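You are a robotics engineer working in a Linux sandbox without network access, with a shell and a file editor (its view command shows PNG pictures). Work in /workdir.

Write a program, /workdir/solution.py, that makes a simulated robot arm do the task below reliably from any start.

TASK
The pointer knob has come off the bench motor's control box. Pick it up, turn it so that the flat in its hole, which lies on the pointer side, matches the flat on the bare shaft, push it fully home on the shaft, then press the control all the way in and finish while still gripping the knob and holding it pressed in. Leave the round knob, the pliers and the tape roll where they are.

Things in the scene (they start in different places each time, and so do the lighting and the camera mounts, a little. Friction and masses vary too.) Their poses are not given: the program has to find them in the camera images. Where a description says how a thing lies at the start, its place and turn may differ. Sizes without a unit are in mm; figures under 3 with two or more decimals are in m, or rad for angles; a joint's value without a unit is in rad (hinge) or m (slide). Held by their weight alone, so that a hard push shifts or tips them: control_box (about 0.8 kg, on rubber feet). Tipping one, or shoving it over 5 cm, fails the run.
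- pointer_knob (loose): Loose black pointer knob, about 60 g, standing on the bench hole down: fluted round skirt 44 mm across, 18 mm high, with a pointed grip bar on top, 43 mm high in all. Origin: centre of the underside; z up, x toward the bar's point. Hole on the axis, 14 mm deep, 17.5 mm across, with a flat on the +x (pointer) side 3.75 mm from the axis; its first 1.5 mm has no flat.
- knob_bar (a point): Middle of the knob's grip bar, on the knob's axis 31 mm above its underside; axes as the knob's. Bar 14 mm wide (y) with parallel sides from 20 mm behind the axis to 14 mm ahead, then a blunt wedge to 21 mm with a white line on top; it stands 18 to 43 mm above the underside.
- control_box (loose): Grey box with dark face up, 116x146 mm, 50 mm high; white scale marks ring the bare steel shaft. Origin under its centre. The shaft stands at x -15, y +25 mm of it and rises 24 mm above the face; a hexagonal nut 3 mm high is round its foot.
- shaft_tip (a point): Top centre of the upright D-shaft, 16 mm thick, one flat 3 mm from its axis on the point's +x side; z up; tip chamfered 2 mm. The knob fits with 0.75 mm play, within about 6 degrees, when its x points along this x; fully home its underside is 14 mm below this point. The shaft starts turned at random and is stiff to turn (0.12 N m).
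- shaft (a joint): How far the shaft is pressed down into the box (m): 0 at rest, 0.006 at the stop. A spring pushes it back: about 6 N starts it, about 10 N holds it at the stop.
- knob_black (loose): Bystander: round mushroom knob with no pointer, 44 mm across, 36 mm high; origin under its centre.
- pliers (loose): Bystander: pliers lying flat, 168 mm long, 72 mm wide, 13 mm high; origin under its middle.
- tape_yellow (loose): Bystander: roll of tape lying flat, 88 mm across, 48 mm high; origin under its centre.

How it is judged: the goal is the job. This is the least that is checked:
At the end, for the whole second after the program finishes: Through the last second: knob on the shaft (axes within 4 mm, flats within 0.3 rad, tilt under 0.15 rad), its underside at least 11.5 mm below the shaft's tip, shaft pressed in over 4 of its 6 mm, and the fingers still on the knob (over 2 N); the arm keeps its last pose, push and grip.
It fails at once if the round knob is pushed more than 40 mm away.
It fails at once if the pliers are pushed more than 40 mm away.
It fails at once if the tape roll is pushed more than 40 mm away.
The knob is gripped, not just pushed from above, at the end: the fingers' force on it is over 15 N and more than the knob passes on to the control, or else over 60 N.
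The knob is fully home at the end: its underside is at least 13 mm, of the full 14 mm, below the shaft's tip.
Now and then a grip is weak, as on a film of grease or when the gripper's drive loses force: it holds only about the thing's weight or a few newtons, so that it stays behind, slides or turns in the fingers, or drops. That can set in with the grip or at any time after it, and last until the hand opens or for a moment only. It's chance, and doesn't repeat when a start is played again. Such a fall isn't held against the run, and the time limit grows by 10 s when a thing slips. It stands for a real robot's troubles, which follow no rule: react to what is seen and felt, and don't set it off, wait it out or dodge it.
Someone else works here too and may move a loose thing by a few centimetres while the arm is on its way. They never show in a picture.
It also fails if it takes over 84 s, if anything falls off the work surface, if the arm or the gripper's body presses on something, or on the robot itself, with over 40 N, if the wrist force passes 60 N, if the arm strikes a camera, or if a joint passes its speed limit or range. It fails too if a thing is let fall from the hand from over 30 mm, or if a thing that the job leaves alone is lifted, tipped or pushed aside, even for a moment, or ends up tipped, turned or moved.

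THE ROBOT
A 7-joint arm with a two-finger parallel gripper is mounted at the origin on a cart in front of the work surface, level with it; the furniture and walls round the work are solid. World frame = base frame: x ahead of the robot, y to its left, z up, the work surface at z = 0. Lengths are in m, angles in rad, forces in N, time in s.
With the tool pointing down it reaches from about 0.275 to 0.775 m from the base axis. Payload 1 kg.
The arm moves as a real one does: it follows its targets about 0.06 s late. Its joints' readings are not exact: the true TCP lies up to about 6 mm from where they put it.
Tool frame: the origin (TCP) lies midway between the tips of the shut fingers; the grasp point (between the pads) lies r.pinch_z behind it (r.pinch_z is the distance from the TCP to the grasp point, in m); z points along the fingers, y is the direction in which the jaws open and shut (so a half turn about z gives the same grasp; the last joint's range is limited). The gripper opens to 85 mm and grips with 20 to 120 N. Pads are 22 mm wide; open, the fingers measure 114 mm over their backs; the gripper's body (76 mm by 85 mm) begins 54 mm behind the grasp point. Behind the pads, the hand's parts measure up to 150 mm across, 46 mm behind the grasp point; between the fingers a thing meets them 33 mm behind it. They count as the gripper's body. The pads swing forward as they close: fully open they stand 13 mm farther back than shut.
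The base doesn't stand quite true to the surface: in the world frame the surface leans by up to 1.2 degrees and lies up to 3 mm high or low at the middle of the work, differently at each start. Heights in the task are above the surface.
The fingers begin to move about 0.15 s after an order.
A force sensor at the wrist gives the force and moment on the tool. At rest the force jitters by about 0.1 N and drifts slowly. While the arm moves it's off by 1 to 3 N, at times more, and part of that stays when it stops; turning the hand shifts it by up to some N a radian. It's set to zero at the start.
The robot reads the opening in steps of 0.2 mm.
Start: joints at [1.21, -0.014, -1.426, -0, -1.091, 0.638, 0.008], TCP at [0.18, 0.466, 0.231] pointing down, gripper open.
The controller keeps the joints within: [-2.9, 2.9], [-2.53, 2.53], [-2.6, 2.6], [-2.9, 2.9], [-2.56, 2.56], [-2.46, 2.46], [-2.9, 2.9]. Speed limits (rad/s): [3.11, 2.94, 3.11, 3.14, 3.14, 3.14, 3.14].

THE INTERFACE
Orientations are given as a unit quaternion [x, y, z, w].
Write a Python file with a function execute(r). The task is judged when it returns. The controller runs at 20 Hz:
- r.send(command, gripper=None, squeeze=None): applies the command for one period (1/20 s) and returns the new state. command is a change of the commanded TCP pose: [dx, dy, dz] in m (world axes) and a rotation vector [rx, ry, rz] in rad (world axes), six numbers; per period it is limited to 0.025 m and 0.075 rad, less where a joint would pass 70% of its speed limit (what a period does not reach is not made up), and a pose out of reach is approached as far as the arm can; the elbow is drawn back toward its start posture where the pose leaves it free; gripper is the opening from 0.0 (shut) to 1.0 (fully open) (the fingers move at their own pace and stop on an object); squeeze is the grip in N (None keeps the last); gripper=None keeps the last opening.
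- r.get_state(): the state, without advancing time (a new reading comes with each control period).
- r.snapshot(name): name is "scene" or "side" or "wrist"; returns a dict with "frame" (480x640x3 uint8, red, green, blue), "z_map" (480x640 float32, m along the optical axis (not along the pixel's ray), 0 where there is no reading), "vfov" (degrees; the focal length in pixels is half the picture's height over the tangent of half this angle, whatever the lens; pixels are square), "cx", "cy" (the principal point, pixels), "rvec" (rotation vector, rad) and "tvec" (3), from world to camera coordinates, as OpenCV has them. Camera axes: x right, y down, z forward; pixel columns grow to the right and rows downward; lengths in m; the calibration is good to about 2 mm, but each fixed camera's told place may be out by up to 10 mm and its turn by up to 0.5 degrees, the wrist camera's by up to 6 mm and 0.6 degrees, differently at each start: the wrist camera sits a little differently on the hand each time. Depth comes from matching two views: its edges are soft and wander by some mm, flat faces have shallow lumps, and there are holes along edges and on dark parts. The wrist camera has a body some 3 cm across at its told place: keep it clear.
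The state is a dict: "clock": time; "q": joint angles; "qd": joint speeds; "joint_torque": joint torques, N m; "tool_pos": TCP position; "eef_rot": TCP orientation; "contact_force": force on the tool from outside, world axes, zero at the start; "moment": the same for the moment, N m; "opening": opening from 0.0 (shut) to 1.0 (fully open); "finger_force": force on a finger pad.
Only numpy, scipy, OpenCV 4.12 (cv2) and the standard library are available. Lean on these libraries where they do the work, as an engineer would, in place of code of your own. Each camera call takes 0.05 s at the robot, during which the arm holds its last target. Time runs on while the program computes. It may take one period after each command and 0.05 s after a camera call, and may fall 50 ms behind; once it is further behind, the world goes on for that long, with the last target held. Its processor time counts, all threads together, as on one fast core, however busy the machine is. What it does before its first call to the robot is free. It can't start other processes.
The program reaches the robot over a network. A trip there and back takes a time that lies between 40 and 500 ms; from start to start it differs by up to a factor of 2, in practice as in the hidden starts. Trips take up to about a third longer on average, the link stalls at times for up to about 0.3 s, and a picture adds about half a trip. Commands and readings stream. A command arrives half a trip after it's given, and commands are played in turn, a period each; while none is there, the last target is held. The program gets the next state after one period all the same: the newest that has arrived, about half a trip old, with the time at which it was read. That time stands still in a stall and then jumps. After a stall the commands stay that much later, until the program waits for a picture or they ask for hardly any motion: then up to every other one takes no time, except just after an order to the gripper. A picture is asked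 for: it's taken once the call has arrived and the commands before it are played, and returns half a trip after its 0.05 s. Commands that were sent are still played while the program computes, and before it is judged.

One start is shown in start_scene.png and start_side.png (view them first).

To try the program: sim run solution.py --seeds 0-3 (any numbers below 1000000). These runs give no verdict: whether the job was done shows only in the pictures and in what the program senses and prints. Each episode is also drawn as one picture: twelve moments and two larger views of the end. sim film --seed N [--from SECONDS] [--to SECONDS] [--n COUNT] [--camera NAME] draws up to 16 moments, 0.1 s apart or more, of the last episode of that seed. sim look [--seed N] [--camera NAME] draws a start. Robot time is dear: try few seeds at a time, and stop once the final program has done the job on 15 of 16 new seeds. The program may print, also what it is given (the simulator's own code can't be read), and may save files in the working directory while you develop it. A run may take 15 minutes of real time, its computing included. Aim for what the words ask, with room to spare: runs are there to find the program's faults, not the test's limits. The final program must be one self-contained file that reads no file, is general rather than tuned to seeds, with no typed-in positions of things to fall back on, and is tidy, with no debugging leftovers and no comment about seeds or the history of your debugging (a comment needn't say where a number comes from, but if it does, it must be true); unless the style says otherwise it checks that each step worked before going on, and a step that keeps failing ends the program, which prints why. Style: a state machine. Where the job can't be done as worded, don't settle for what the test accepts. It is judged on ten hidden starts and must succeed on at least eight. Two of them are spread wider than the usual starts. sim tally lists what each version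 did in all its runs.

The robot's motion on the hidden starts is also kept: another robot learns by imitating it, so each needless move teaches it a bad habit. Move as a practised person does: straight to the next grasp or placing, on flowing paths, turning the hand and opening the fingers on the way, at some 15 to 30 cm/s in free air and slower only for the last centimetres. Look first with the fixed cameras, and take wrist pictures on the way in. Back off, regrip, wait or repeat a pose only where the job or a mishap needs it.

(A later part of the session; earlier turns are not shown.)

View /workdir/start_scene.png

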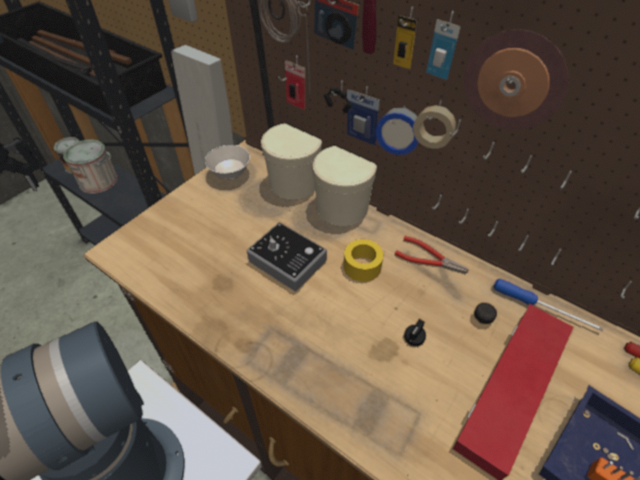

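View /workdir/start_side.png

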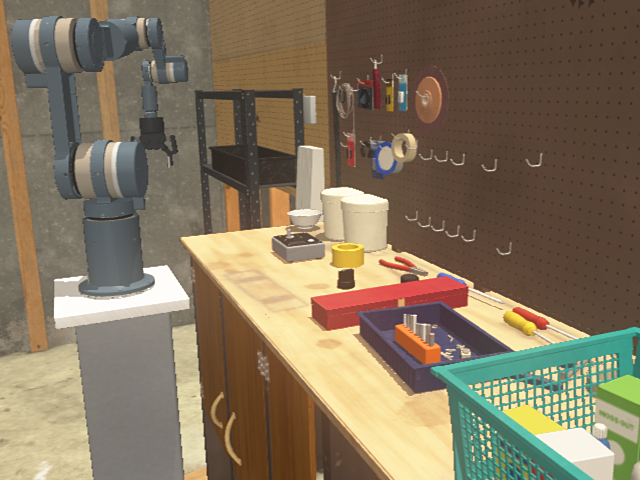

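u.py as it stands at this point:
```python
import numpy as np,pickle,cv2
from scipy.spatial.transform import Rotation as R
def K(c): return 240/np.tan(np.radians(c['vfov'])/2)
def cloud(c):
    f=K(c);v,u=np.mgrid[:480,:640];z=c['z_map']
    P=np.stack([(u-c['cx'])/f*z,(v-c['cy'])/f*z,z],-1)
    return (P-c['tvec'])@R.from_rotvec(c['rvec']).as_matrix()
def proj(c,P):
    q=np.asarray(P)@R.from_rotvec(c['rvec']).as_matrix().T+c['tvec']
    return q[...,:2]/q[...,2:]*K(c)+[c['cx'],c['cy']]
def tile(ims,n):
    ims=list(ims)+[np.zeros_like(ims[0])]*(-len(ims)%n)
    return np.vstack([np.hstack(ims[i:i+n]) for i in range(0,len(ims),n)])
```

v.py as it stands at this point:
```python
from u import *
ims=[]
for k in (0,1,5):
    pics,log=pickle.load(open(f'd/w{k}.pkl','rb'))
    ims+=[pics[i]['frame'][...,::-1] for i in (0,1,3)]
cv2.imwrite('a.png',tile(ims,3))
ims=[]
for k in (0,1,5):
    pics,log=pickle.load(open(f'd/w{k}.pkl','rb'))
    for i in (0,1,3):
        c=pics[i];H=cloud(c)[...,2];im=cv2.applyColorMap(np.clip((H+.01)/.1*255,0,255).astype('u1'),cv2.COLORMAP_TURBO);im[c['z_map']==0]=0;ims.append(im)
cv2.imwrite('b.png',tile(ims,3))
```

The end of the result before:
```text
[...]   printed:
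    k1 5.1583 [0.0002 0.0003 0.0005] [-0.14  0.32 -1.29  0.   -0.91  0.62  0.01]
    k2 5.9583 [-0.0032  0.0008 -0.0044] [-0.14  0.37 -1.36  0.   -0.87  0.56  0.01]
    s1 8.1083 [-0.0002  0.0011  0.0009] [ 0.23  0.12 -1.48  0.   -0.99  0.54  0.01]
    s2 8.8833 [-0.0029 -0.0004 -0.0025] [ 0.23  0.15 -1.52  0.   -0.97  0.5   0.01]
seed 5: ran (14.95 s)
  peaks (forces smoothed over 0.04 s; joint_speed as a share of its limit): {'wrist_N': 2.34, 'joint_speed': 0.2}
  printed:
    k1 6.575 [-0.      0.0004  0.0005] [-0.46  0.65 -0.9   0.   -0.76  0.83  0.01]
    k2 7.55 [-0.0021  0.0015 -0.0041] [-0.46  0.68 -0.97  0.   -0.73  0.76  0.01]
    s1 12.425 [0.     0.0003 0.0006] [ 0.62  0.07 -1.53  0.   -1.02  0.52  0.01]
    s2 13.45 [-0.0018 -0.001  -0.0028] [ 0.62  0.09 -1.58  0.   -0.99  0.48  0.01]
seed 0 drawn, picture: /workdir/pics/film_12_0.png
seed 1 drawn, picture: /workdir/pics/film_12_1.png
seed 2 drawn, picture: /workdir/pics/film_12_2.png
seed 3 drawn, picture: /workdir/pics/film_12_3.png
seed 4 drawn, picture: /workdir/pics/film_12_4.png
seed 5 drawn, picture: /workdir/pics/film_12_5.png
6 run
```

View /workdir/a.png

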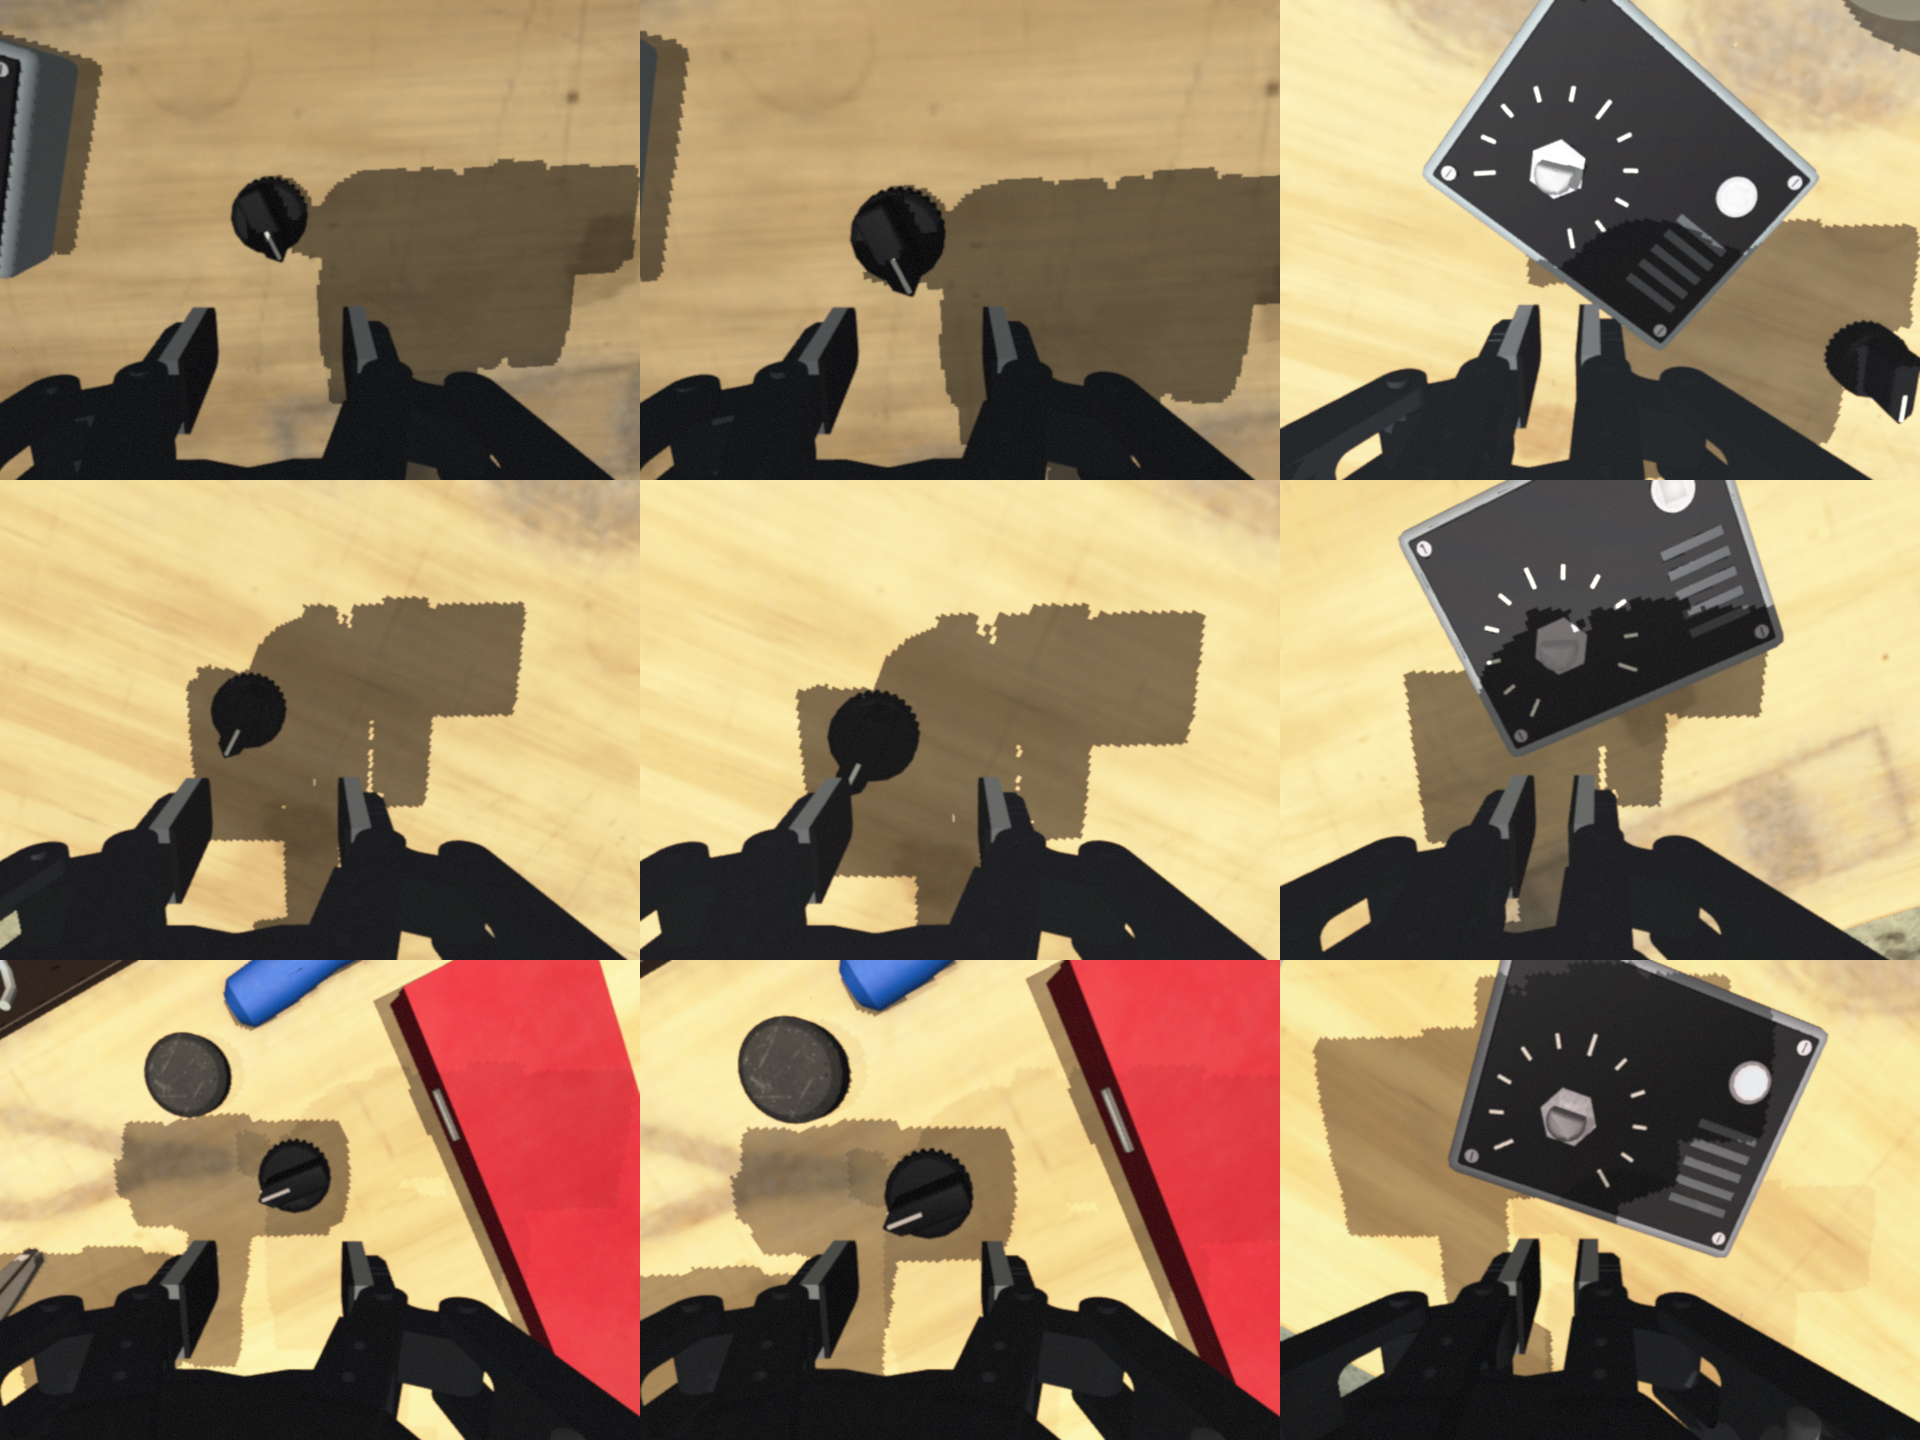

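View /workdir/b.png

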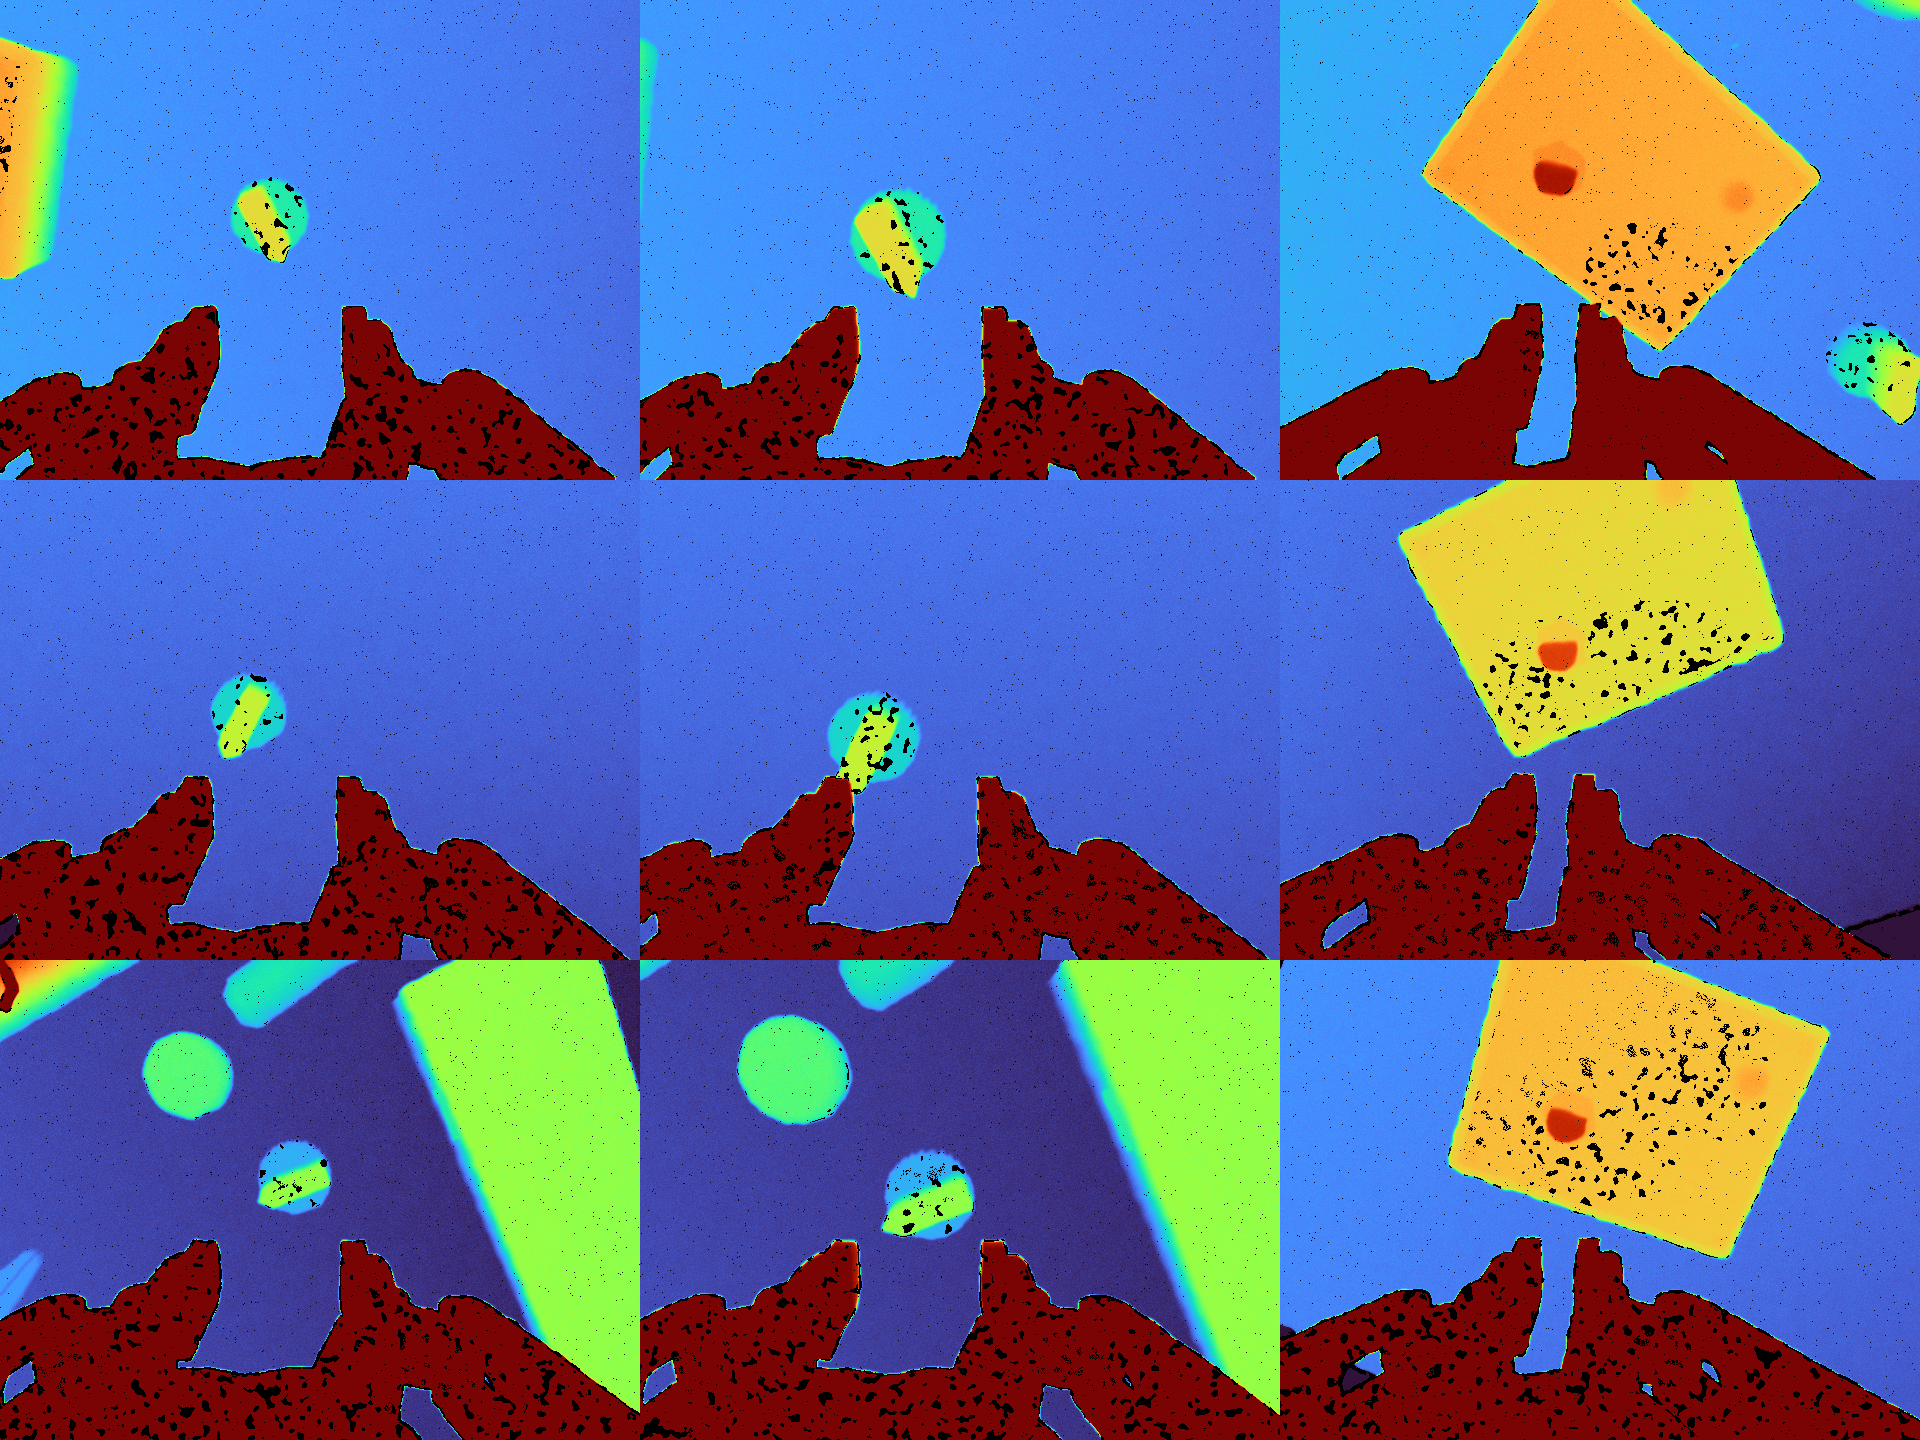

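```bash
cd /workdir; cat > v.py <<'E'
from u import *
np.set_printoptions(suppress=True,linewidth=200)
a=[];b=[];cc=[]
for k in range(6):
    pics,log=pickle.load(open(f'd/w{k}.pkl','rb'));c=pics[3];H=cloud(c)[...,2];H[c['z_map']==0]=0
    Hh=cv2.blur(H,(5,5));Hh[270:]=0;Hh[:,:200]=0;Hh[:,400:]=0;Hh[:60]=0;v,u=np.unravel_index(Hh.argmax(),H.shape);top=Hh.max()
    sl=np.s_[v-40:v+40,u-40:u+40]
    a.append(cv2.resize(c['frame'][sl][...,::-1],None,fx=4,fy=4,interpolation=cv2.INTER_NEAREST))
    b.append(cv2.resize(cv2.applyColorMap(np.clip((H[sl]-top+.028)/.03*255,0,255).astype('u1'),cv2.COLORMAP_TURBO),None,fx=4,fy=4,interpolation=cv2.INTER_NEAREST))
    P=cloud(c)[sl].reshape(-1,3);p0=cloud(c)[v,u];im=np.zeros((320,320,3),'u1')
    for p in P[np.argsort(P[:,2])]:
        d=p-p0
        if d[2]>-.03: cv2.circle(im,(int(160-d[1]*1e4),int(160-d[0]*1e4)),1,cv2.applyColorMap(np.uint8([[np.clip((p[2]-top+.028)/.03*255,0,255)]]),cv2.COLORMAP_TURBO)[0,0].tolist(),-1)
    cc.append(im)
    if k==1: print(((H[v-16:v+22:2,u-22:u+24:2]-top)*1000).round(1))
    for c in pics[:4]:
        Rc=R.from_rotvec(c['rvec']).as_matrix();p=-Rc.T@c['tvec'];Rt=R.from_quat(c['s']['eef_rot']).as_matrix();print(k,(Rt.T@(p-c['s']['tool_pos'])*1000).round(2))
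cv2.imwrite('a.png',tile(a+b+cc,6))
pics,log=pickle.load(open(f'd/w0.pkl','rb'))
for s in log[55:115]: print(round(s['clock'],3),(s['tool_pos']*1000).round(1),s['contact_force'].round(1),round(s['opening'],3),s['finger_force'])
E
python3 v.py
```

View /workdir/a.png

```text
0 [  66.06   16.23 -141.87]
0 [  68.41   16.59 -153.28]
0 [  65.21   17.8  -141.7 ]
0 [  68.05   16.29 -150.22]
[[-24.6 -25.6 -24.2 -24.2 -24.9 -23.4 -20.3 -16.7 -10.1  -9.2  -8.6  -8.2  -9.8  -6.   -5.4  -6.6  -5.8  -5.7  -8.   -5.2  -5.4  -3.2  -3.9]
 [-25.  -23.5 -24.  -24.5 -23.6 -21.3 -15.1  -6.2  -3.2  -3.1  -3.5  -2.7  -2.4  -0.9  -0.9  -3.4  -1.8  -1.8  -2.6  -1.5  -3.4  -2.1  -2.7]
 [-25.1 -75.4 -24.3 -23.8 -23.4 -19.3  -6.8  -0.5  -0.9  -0.4  -1.7  -1.2  -1.5  -1.3  -0.9  -1.6  -0.7  -0.7  -1.   -1.3  -1.1  -1.4  -1.9]
 [-24.3 -24.4 -25.6 -23.6 -24.  -15.7  -4.6  -1.2  -1.7   0.3  -0.5  -0.9  -0.9  -1.7  -0.2  -0.6  -1.2  -0.4  -1.5  -0.1   0.2  -0.2   0.4]
 [-24.5 -23.2 -25.7 -24.9 -22.3 -14.4  -3.1  -1.   -0.6   0.1   1.    0.1   0.1  -1.2  -0.9  -0.5   0.   -1.3   0.2   0.   -0.1  -1.3  -0.3]
 [-24.3 -24.4 -24.1 -23.7 -22.7 -16.   -3.3  -1.2  -1.8  -1.   -0.8  -0.8   0.1   0.5   0.7  -1.5  -1.4  -0.5   0.1   0.5  -0.4  -1.7  -1.4]
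 [-24.8 -23.8 -23.1 -24.3 -22.  -19.2  -7.4  -2.6  -0.9  -0.2   0.1  -0.1  -1.6  -0.6  -0.9  -0.2  -1.4  -0.5   0.1  -1.2  -0.8  -1.9  -0.8]
 [-25.5 -23.7 -25.8 -23.9 -23.5 -20.4 -13.1  -2.2  -0.7  -0.2  -0.5   0.7  -0.2  -0.5   0.5  -0.3  -0.    0.5  -0.6  -1.2  -0.6  -1.4   0.2]
 [-25.  -24.3 -24.5 -25.  -23.6 -23.6 -18.2  -4.8  -0.2   0.3   0.5   1.5  -0.4  -1.1  -0.5   0.9  -1.1  -1.3  -0.3  -1.1   0.2  -1.   -0.3]
 [-24.3 -24.2 -25.1 -25.  -24.7 -23.8 -22.1  -9.5  -1.1  -0.4  -0.3   0.2   0.8   0.4  -1.2  -2.   -0.1  -1.   -0.3  -1.1  -0.6  -0.1  -0.9]
 [-75.4 -25.1 -24.9 -23.7 -24.6 -25.4 -23.3 -15.1  -4.7  -1.3  -1.5   0.    0.3  -0.5  -0.3  -1.   -1.4  -0.7  -0.2   0.1 -75.4  -1.9  -1.4]
 [-24.1 -25.1 -25.2 -24.7 -24.9 -23.9 -24.9 -21.9 -13.8  -2.4   0.5  -0.1  -0.5  -0.1   0.4  -0.6  -0.9  -0.8  -0.3  -1.2  -0.4  -3.2  -6.9]
 [-23.9 -26.  -75.4 -75.4 -24.6 -24.  -24.5 -24.5 -75.4 -14.1  -5.2  -2.1  -1.3  -0.3   0.3  -1.5  -0.5  -1.    0.   -0.7  -3.5  -7.5 -17.8]
 [-24.2 -75.4 -75.4 -75.4 -75.4 -75.4 -75.4 -75.4 -75.4 -23.4 -16.2  -8.7  -6.3  -2.1  -3.7  -1.   -3.6  -2.2  -3.3  -6.7  -9.9 -21.1 -23.5]
 [-23.1 -24.6 -24.2 -25.2 -75.4 -75.4 -75.4 -75.4 -24.2 -26.1 -75.4 -22.6 -19.  -18.1 -16.6 -17.2 -12.4 -14.3 -15.4 -17.9 -22.4 -22.4 -24. ]
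 [-23.7 -24.  -25.1 -25.  -24.1 -24.7 -25.6 -25.1 -24.5 -23.6 -75.4 -24.  -24.9 -24.  -23.5 -24.7 -22.6 -23.5 -22.8 -23.9 -23.3 -24.1 -26.1]
 [-24.4 -25.3 -23.1 -23.9 -23.4 -24.3 -23.6 -25.1 -25.5 -75.4 -75.4 -75.4 -24.9 -24.8 -25.6 -24.8 -25.9 -24.8 -24.3 -24.8 -24.6 -24.1 -23.8]
 [-75.4 -75.4 -75.4 -75.4 -75.4 -75.4 -24.  -25.3 -26.4 -75.4 -75.4 -75.4 -25.3 -24.7 -24.3 -24.3 -75.4 -75.4 -25.6 -24.9 -24.4 -25.5 -24.4]
 [-24.4 -75.4 -75.4 -75.4 -75.4 -75.4 -75.4 -24.3 -75.4 -75.4 -75.4 -24.5 -23.7 -25.5 -24.7 -75.4 -75.4 -75.4 -75.4 -25.3 -24.  -23.9 -25.1]]
1 [  65.83   16.07 -141.96]
1 [  68.71   16.58 -154.11]
1 [  65.85   16.   -142.03]
1 [  68.19   16.59 -149.77]
2 [  66.02   16.22 -141.83]
2 [  68.22   16.58 -153.42]
2 [  65.28   16.04 -142.07]
2 [  67.74   17.   -148.71]
3 [  65.85   15.95 -142.99]
3 [  67.43   16.58 -151.19]
3 [  65.81   15.98 -141.88]
3 [  66.46   16.6  -145.1 ]
4 [  66.06   16.36 -141.76]
4 [  67.52   16.59 -152.33]
4 [  66.25   17.58 -141.89]
4 [  67.36   16.5  -149.86]
5 [  66.07   16.45 -141.82]
5 [  66.96   16.6  -151.62]
5 [  66.17   16.97 -141.81]
5 [  68.12   16.59 -149.95]
3.142 [410.8  81.8 152.2] [ 1.  -0.8  0.1] 0.5 0.0
3.183 [415.5  74.6 150.8] [ 0.9 -1.3 -0.5] 0.5 0.0
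3.242 [422.   64.8 148.9] [ 1.6 -1.3  0.3] 0.5 0.0
3.292 [427.4  56.6 147.2] [ 1.4 -1.1 -0.4] 0.5 0.0
3.325 [430.9  51.3 146.1] [ 2.  -2.  -0.5] 0.5 0.0
3.392 [437.4  41.2 144. ] [ 0.6 -1.3  0.2] 0.5 0.0
3.442 [441.8  33.9 142.5] [ 0.9 -1.1  0.6] 0.5 0.0
3.483 [445.4  28.  141.3] [ 1.2 -0.2 -0.4] 0.5 0.0
3.542 [450.1  20.3 139.8] [ 1.5 -1.3 -1.4] 0.5 0.0
3.592 [454.1  14.1 138.6] [ 0.8 -0.8 -0.1] 0.5 0.0
3.642 [458.1   8.4 137.5] [ 0.5 -1.3 -1.2] 0.5 0.0
3.667 [460.2   5.6 137. ] [ 0.8 -1.2 -0.4] 0.5 0.0
3.717 [464.    0.5 136. ] [ 0.9 -1.4 -0.1] 0.5 0.0
3.792 [469.   -6.4 134.6] [ 1.3 -1.7  0.1] 0.5 0.0
3.842 [471.7 -10.4 133.6] [ 1.7 -1.1  0.2] 0.5 0.0
4.383 [481.  -24.7 130.5] [ 1.2 -1.  -0.1] 0.5 0.0
4.442 [481.  -24.7 130.5] [ 1.3 -1.  -0.1] 0.5 0.0
4.492 [481.  -24.7 130.5] [ 1.2 -0.9 -0.2] 0.5 0.0
4.542 [481.  -24.7 130.5] [ 1.2 -1.  -0.1] 0.5 0.0
4.583 [481.  -24.7 130.5] [ 1.3 -1.  -0.1] 0.5 0.0
4.633 [481.1 -24.7 130.5] [ 1.1 -0.9 -0.2] 0.5 0.0
5.192 [477.2 -24.5  70.4] [ 0.8 -1.7 -0.1] 0.5 0.0
5.225 [477.8 -24.5  70.9] [ 1.3 -1.5 -0.1] 0.5 0.0
5.283 [478.7 -24.6  71.9] [ 1.4 -1.4 -0.2] 0.5 0.0
5.333 [479.4 -24.6  72.8] [ 1.2 -1.2 -0.3] 0.5 0.0
5.392 [480.  -24.6  73.6] [ 1.  -0.8 -0.2] 0.5 0.0
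5.442 [480.3 -24.6  74.2] [ 0.9 -1.1 -0.1] 0.5 0.0
5.492 [481.3 -24.7  75.6] [ 0.6 -1.4 -0.9] 0.5 0.0
5.542 [481.6 -24.7  80.2] [ 1.8 -1.  -1.4] 0.5 0.0
5.583 [480.  -24.6  87.7] [-0.4 -1.1 -1. ] 0.484 0.0
5.642 [480.8 -24.7 101.8] [ 0.3 -1.2 -0.9] 0.389 0.0
5.692 [482.1 -24.7 115.8] [ 1.7 -0.9  1. ] 0.302 0.0
5.733 [483.2 -24.8 127.6] [ 2.  -1.7  1.8] 0.228 0.0
5.783 [485.3 -24.9 139.4] [ 1.6 -2.3  2.7] 0.164 0.0
5.8 [486.  -24.9 142.3] [ 2.  -1.4  2.3] 0.161 0.0
5.858 [487.2 -24.9 147.3] [ 1.8 -1.2  1.9] 0.159 0.0
5.942 [486.2 -22.7 147. ] [ 1.5 -2.1 -0.2] 0.159 0.0
5.983 [486.  -19.2 146.7] [ 1.6 -1.8  0.5] 0.159 0.0
6.033 [485.7 -13.  145.8] [ 1.4 -1.9  0.5] 0.159 0.0
6.083 [485.1  -5.  144.4] [ 1.3 -0.9 -0.1] 0.159 0.0
6.133 [484.2   4.2 142.5] [ 0.6 -1.7  0.2] 0.159 0.0
6.192 [483.1  16.  140.3] [ 0.5 -2.1  0. ] 0.159 0.0
6.242 [483.5  26.9 139.4] [ 0.  -1.7  0.1] 0.159 0.0
6.292 [484.8  38.5 139.2] [-0.1 -2.3  0.5] 0.159 0.0
6.333 [486.2  48.6 139.4] [ 0.  -1.9  1. ] 0.159 0.0
6.392 [488.1  63.2 139.7] [ 1.  -1.2 -0.2] 0.159 0.0
6.442 [489.8  76.  139.8] [ 0.5 -0.9 -0.7] 0.159 0.0
6.492 [491.3  88.7 139.9] [-0.1 -0.8 -1.1] 0.159 0.0
6.525 [492.3  97.1 139.9] [ 0.2 -1.9 -0.1] 0.159 0.0
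6.592 [494.3 113.5 139.9] [ 0.6 -1.2 -0.8] 0.159 0.0
6.642 [495.7 125.2 139.8] [ 1.4 -0.9  0.1] 0.159 0.0
6.667 [496.3 130.8 139.8] [ 2.3 -0.7 -0.2] 0.159 0.0
7.233 [504.7 179.4 140.3] [ 0.9 -0.5 -0.2] 0.159 0.0
7.283 [504.8 179.4 140.3] [ 1.  -0.6 -0.1] 0.159 0.0
7.317 [504.8 179.4 140.3] [ 1.  -0.7 -0.1] 0.159 0.0
7.383 [504.9 179.4 140.3] [ 1.  -0.8 -0.2] 0.159 0.0
7.425 [504.9 179.4 140.3] [ 0.9 -0.6 -0.2] 0.159 0.0
7.483 [505.  179.4 140.3] [ 1.  -0.6 -0.2] 0.159 0.0
8.033 [503.2 178.2 107.3] [ 1.  -0.7 -0. ] 0.159 0.0
8.083 [503.2 178.2 107.3] [ 1.2 -0.6  0.1] 0.159 0.0
```

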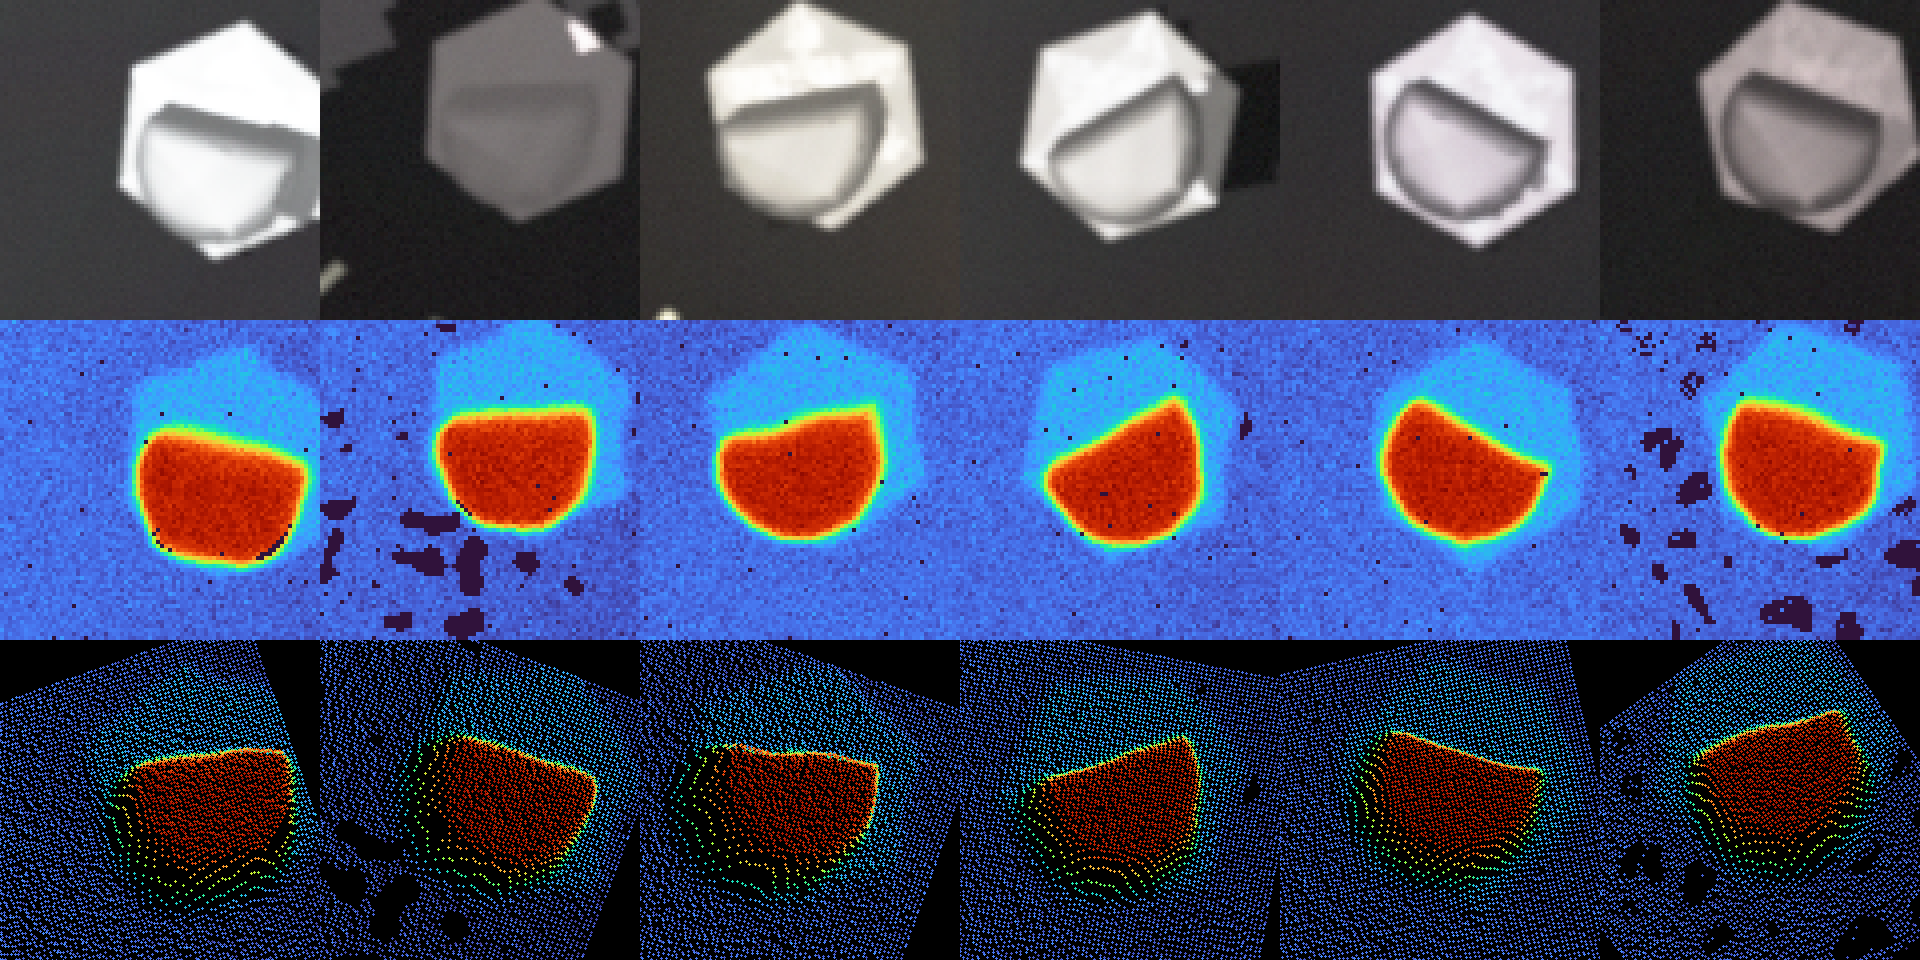

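```bash
cd /workdir; cat > v.py <<'E'
from u import *
np.set_printoptions(suppress=True,linewidth=200)
o=pickle.load(open('d/start0.pkl','rb'));c=o['wrist'];Rc=R.from_rotvec(c['rvec']).as_matrix();Rt=R.from_quat(o['s']['eef_rot']).as_matrix()
HR=Rt.T@Rc.T;Ht=Rt.T@(-Rc.T@c['tvec']-o['s']['tool_pos']);print(R.from_matrix(HR).as_euler('ZXY',degrees=True),R.from_matrix(HR).as_rotvec(),Ht)
ims=[];i2=[];i3=[]
for k in range(6):
    pics,log=pickle.load(open(f'd/w{k}.pkl','rb'))
    for c in pics[:2]+pics[5:6]:
        P=cloud(c)[c['z_map']>0][::7];Q=P[abs(P[:,2])<.015]
        for t in (.005,.002,.002):
            A=np.c_[Q[:,:2]-np.array(pics[0 if c['name']!='t' else 5]['s']['tool_pos'][:2]),np.ones(len(Q))];w=np.linalg.lstsq(A,Q[:,2],rcond=None)[0];e=Q[:,2]-A@w;Q=Q[abs(e)<t]
        print(k,c['name'],(w*1000).round(2),e.std().round(5))
    c=pics[0];Rc=R.from_rotvec(c['rvec']).as_matrix();T=((cloud(c)@Rc.T+c['tvec'])@HR.T+Ht)[c['z_map']>0]*1000
    T=T[(T[:,2]>-50)&(T[:,2]<15)&(abs(T[:,1])<45)]
    im=np.zeros((320,320,3),'u1');im[160,:]=im[:,160]=(0,0,255)
    for p in T: im[np.clip(int(160-p[0]*4),0,319),np.clip(int(160+p[1]*4),0,319)]=255
    ims.append(im)
    im=np.zeros((320,320,3),'u1');im[240,:]=im[:,160]=(0,0,255)
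    for p in T: im[np.clip(int(240+p[2]*4),0,319),np.clip(int(160+p[1]*4),0,319)]=255
    i2.append(im)
    im=np.zeros((320,320,3),'u1');im[240,:]=im[:,160]=(0,0,255)
    for p in T: im[np.clip(int(240+p[2]*4),0,319),np.clip(int(160+p[0]*4),0,319)]=255
    i3.append(im)
cv2.imwrite('a.png',tile(ims+i2+i3,6))
E
python3 v.py
```

View /workdir/a.png

```text
[ 89.9389247  -15.20131888  -0.05984712] [-0.20753614 -0.2089442   1.55982431] [ 0.06628081  0.01660607 -0.14184367]
0 k1 [ 1.47 20.79  7.3 ] 0.00068
0 k2 [ 1.43 20.79  7.32] 0.00066
0 t [ 4.1   2.92 10.03] 0.00069
1 k1 [17.91 11.52  1.63] 0.00068
1 k2 [17.96 11.6   1.75] 0.00066
1 t [25.13 -1.    0.33] 0.00069
2 k1 [-17.23   2.73   5.4 ] 0.00068
2 k2 [-17.35   2.67   5.34] 0.00065
3 k1 [ 8.41 13.29  4.72] 0.00068
3 k2 [ 8.31 13.33  4.63] 0.00065
4 k1 [-10.86  -0.36   2.11] 0.00069
4 k2 [-10.95  -0.28   2.11] 0.00066
5 k1 [ 3.14 15.59 -4.65] 0.00069
5 k2 [ 3.21 15.63 -4.7 ] 0.00067
```

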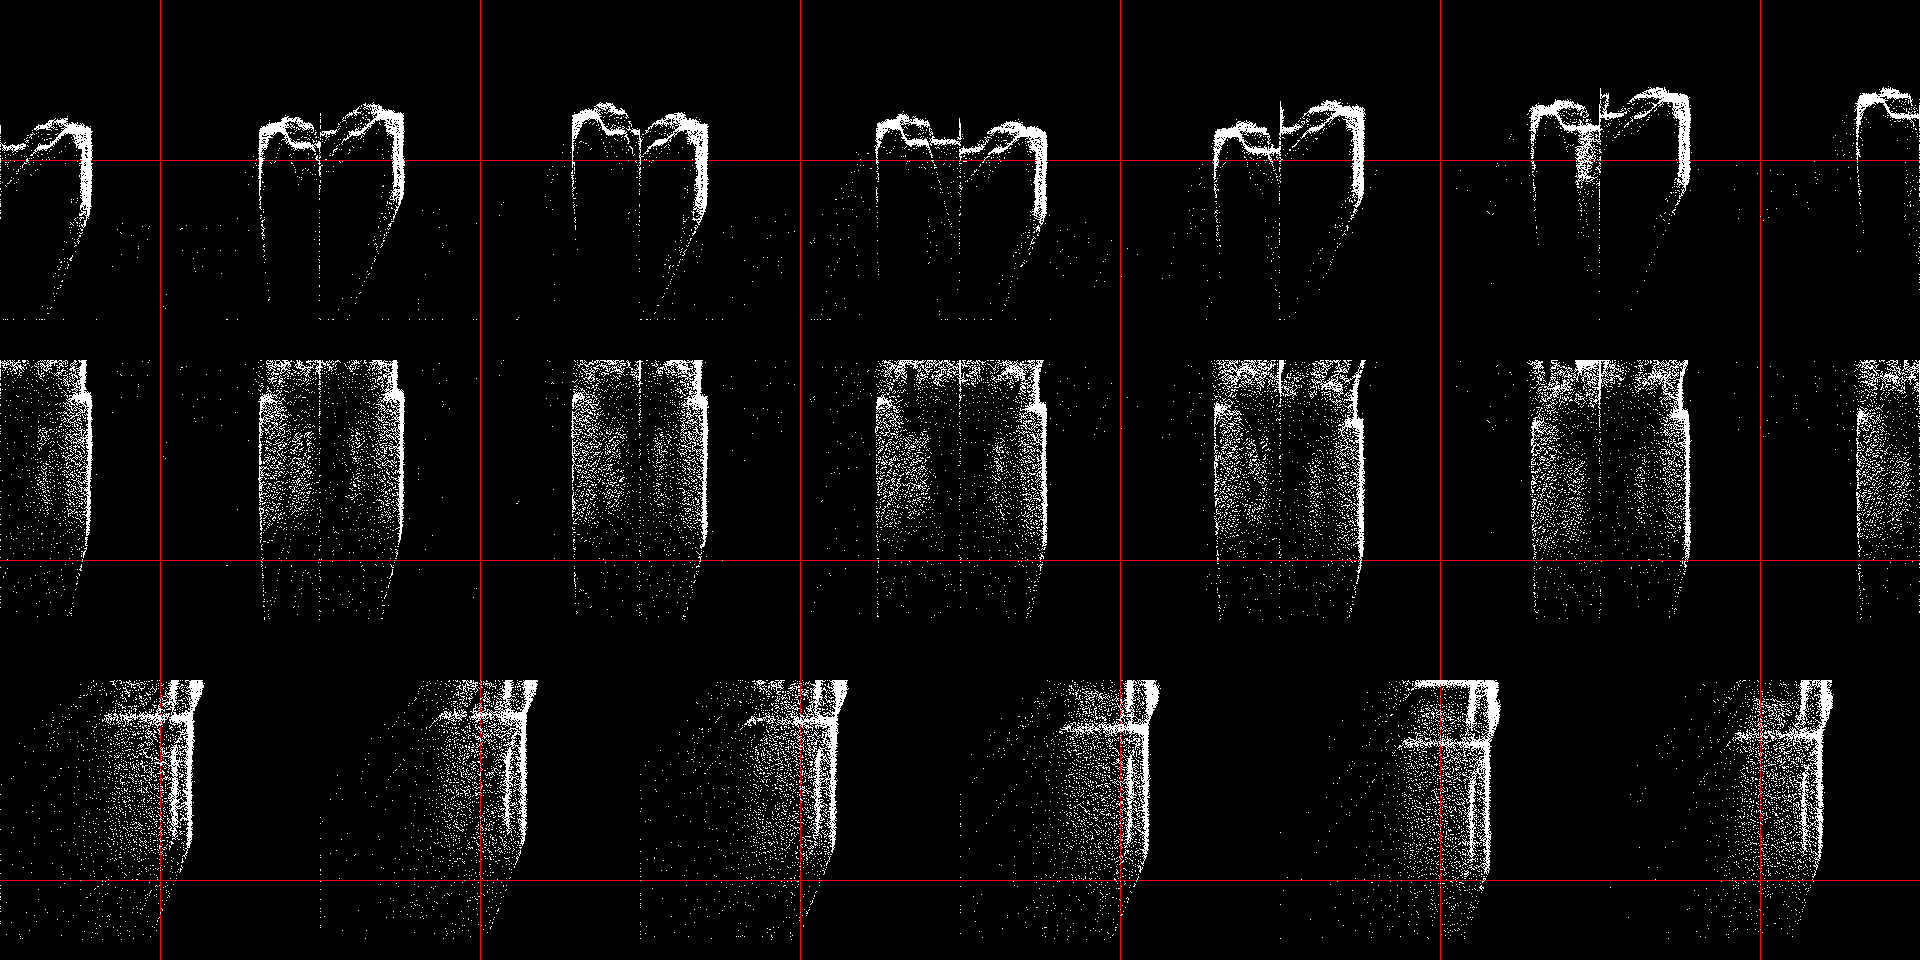

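```bash
cd /workdir; cat > v.py <<'E'
from u import *
from scipy.optimize import least_squares
np.set_printoptions(suppress=True,linewidth=200)
def sdf(p):
    x,y,z=p.T
    def box(*d):
        d=np.array(d);return np.linalg.norm(np.maximum(d,0),axis=0)+np.minimum(d.max(0),0)
    return np.minimum(box(np.hypot(x,y)-21.5,abs(z-9)-9),box(np.maximum(abs(y)-7,(x-14)*.62+(abs(y)-7)*.78),abs(x-.5)-20.5,abs(z-30)-13))
A=[];ims=[]
for k in range(6):
    pics,log=pickle.load(open(f'd/w{k}.pkl','rb'))
    for c in pics[:2]:
        W=cloud(c);P=W[c['z_map']>0][::7];Q=P[abs(P[:,2])<.015]
        for t in (.005,.002,.002):
            M=np.c_[Q[:,:2],np.ones(len(Q))];w=np.linalg.lstsq(M,Q[:,2],rcond=None)[0];e=Q[:,2]-M@w;Q=Q[abs(e)<t]
        n=np.r_[-w[:2],1];Rn=R.align_vectors([n/np.linalg.norm(n)],[[0,0,1]])[0].as_matrix()
        W=(W-[0,0,w[2]])@Rn*1000;t=pics[0]['s']['tool_pos']*1000
        m=(W[...,2]>3)&(W[...,2]<46)&(np.hypot(W[...,0]-t[0],W[...,1]-t[1])<55)&(c['z_map']>0)
        P=W[m];c0=np.median(P,0);P=P[np.hypot(*(P-c0)[:,:2].T)<30]
        f=lambda q:R.from_euler('z',q[2]).inv().apply(P-[q[0],q[1],0])
        b=min((least_squares(lambda q:sdf(f(q)),[c0[0],c0[1],a],loss='cauchy',f_scale=.7) for a in range(6)),key=lambda s:s.cost)
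        print(k,b.x.round(3),b.cost/len(P));A.append(f(b.x))
        g=np.mgrid[26:-26:320j,26:-26:320j];G=np.stack([g[0],g[1],0*g[0]+43],-1)
        Gw=((G@R.from_euler('z',b.x[2]).as_matrix().T+[b.x[0],b.x[1],0])/1000)@Rn.T+[0,0,w[2]];uv=proj(c,Gw).astype('f4')
        im=cv2.remap(c['frame'][...,::-1],uv[...,0],uv[...,1],1);ims.append((np.sqrt(im/255)*255).astype('u1'))
A=np.vstack(A)
def pl(a,b):
    im=np.zeros((640,640));np.add.at(im,(np.clip((320-b*12).astype(int),0,639),np.clip((320+a*12).astype(int),0,639)),1)
    im=cv2.cvtColor(np.clip(im*90,0,255).astype('u1'),8);im[20::60,:,2]=120;im[:,20::60,2]=120;return im
s=abs(A[:,1])>9;t=A[:,2]>40;u=abs(A[:,1])<3
cv2.imwrite('a.png',np.vstack([tile([pl(np.hypot(A[s,0],A[s,1]),A[s,2]-20),pl(A[t,0],A[t,1]),pl(A[u,0],A[u,2]-20)],3),tile(ims,6)]))
E
python3 v.py
```

View /workdir/a.png

```text
0 [493.983 -12.942   3.529] 0.14808185449981906
0 [494.581 -13.636   3.521] 0.13419443030800307
1 [449.01  218.872   3.056] 0.15158646859210206
1 [449.312 218.684   3.08 ] 0.13216817047451632
2 [498.523 205.459  -0.084] 0.14835805607339414
2 [498.863 205.522  -0.12 ] 0.1432798826916687
3 [390.849 236.274   0.4  ] 0.1507335514289439
3 [390.957 236.379   0.364] 0.13866547517231795
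4 [604.259 -89.796   2.67 ] 0.1464633084668078
4 [604.263 -90.12    2.689] 0.1408171479853765
5 [ 635.709 -324.407    1.495] 0.1538393020143887
5 [ 636.057 -324.623    1.509] 0.13961411688836334
```

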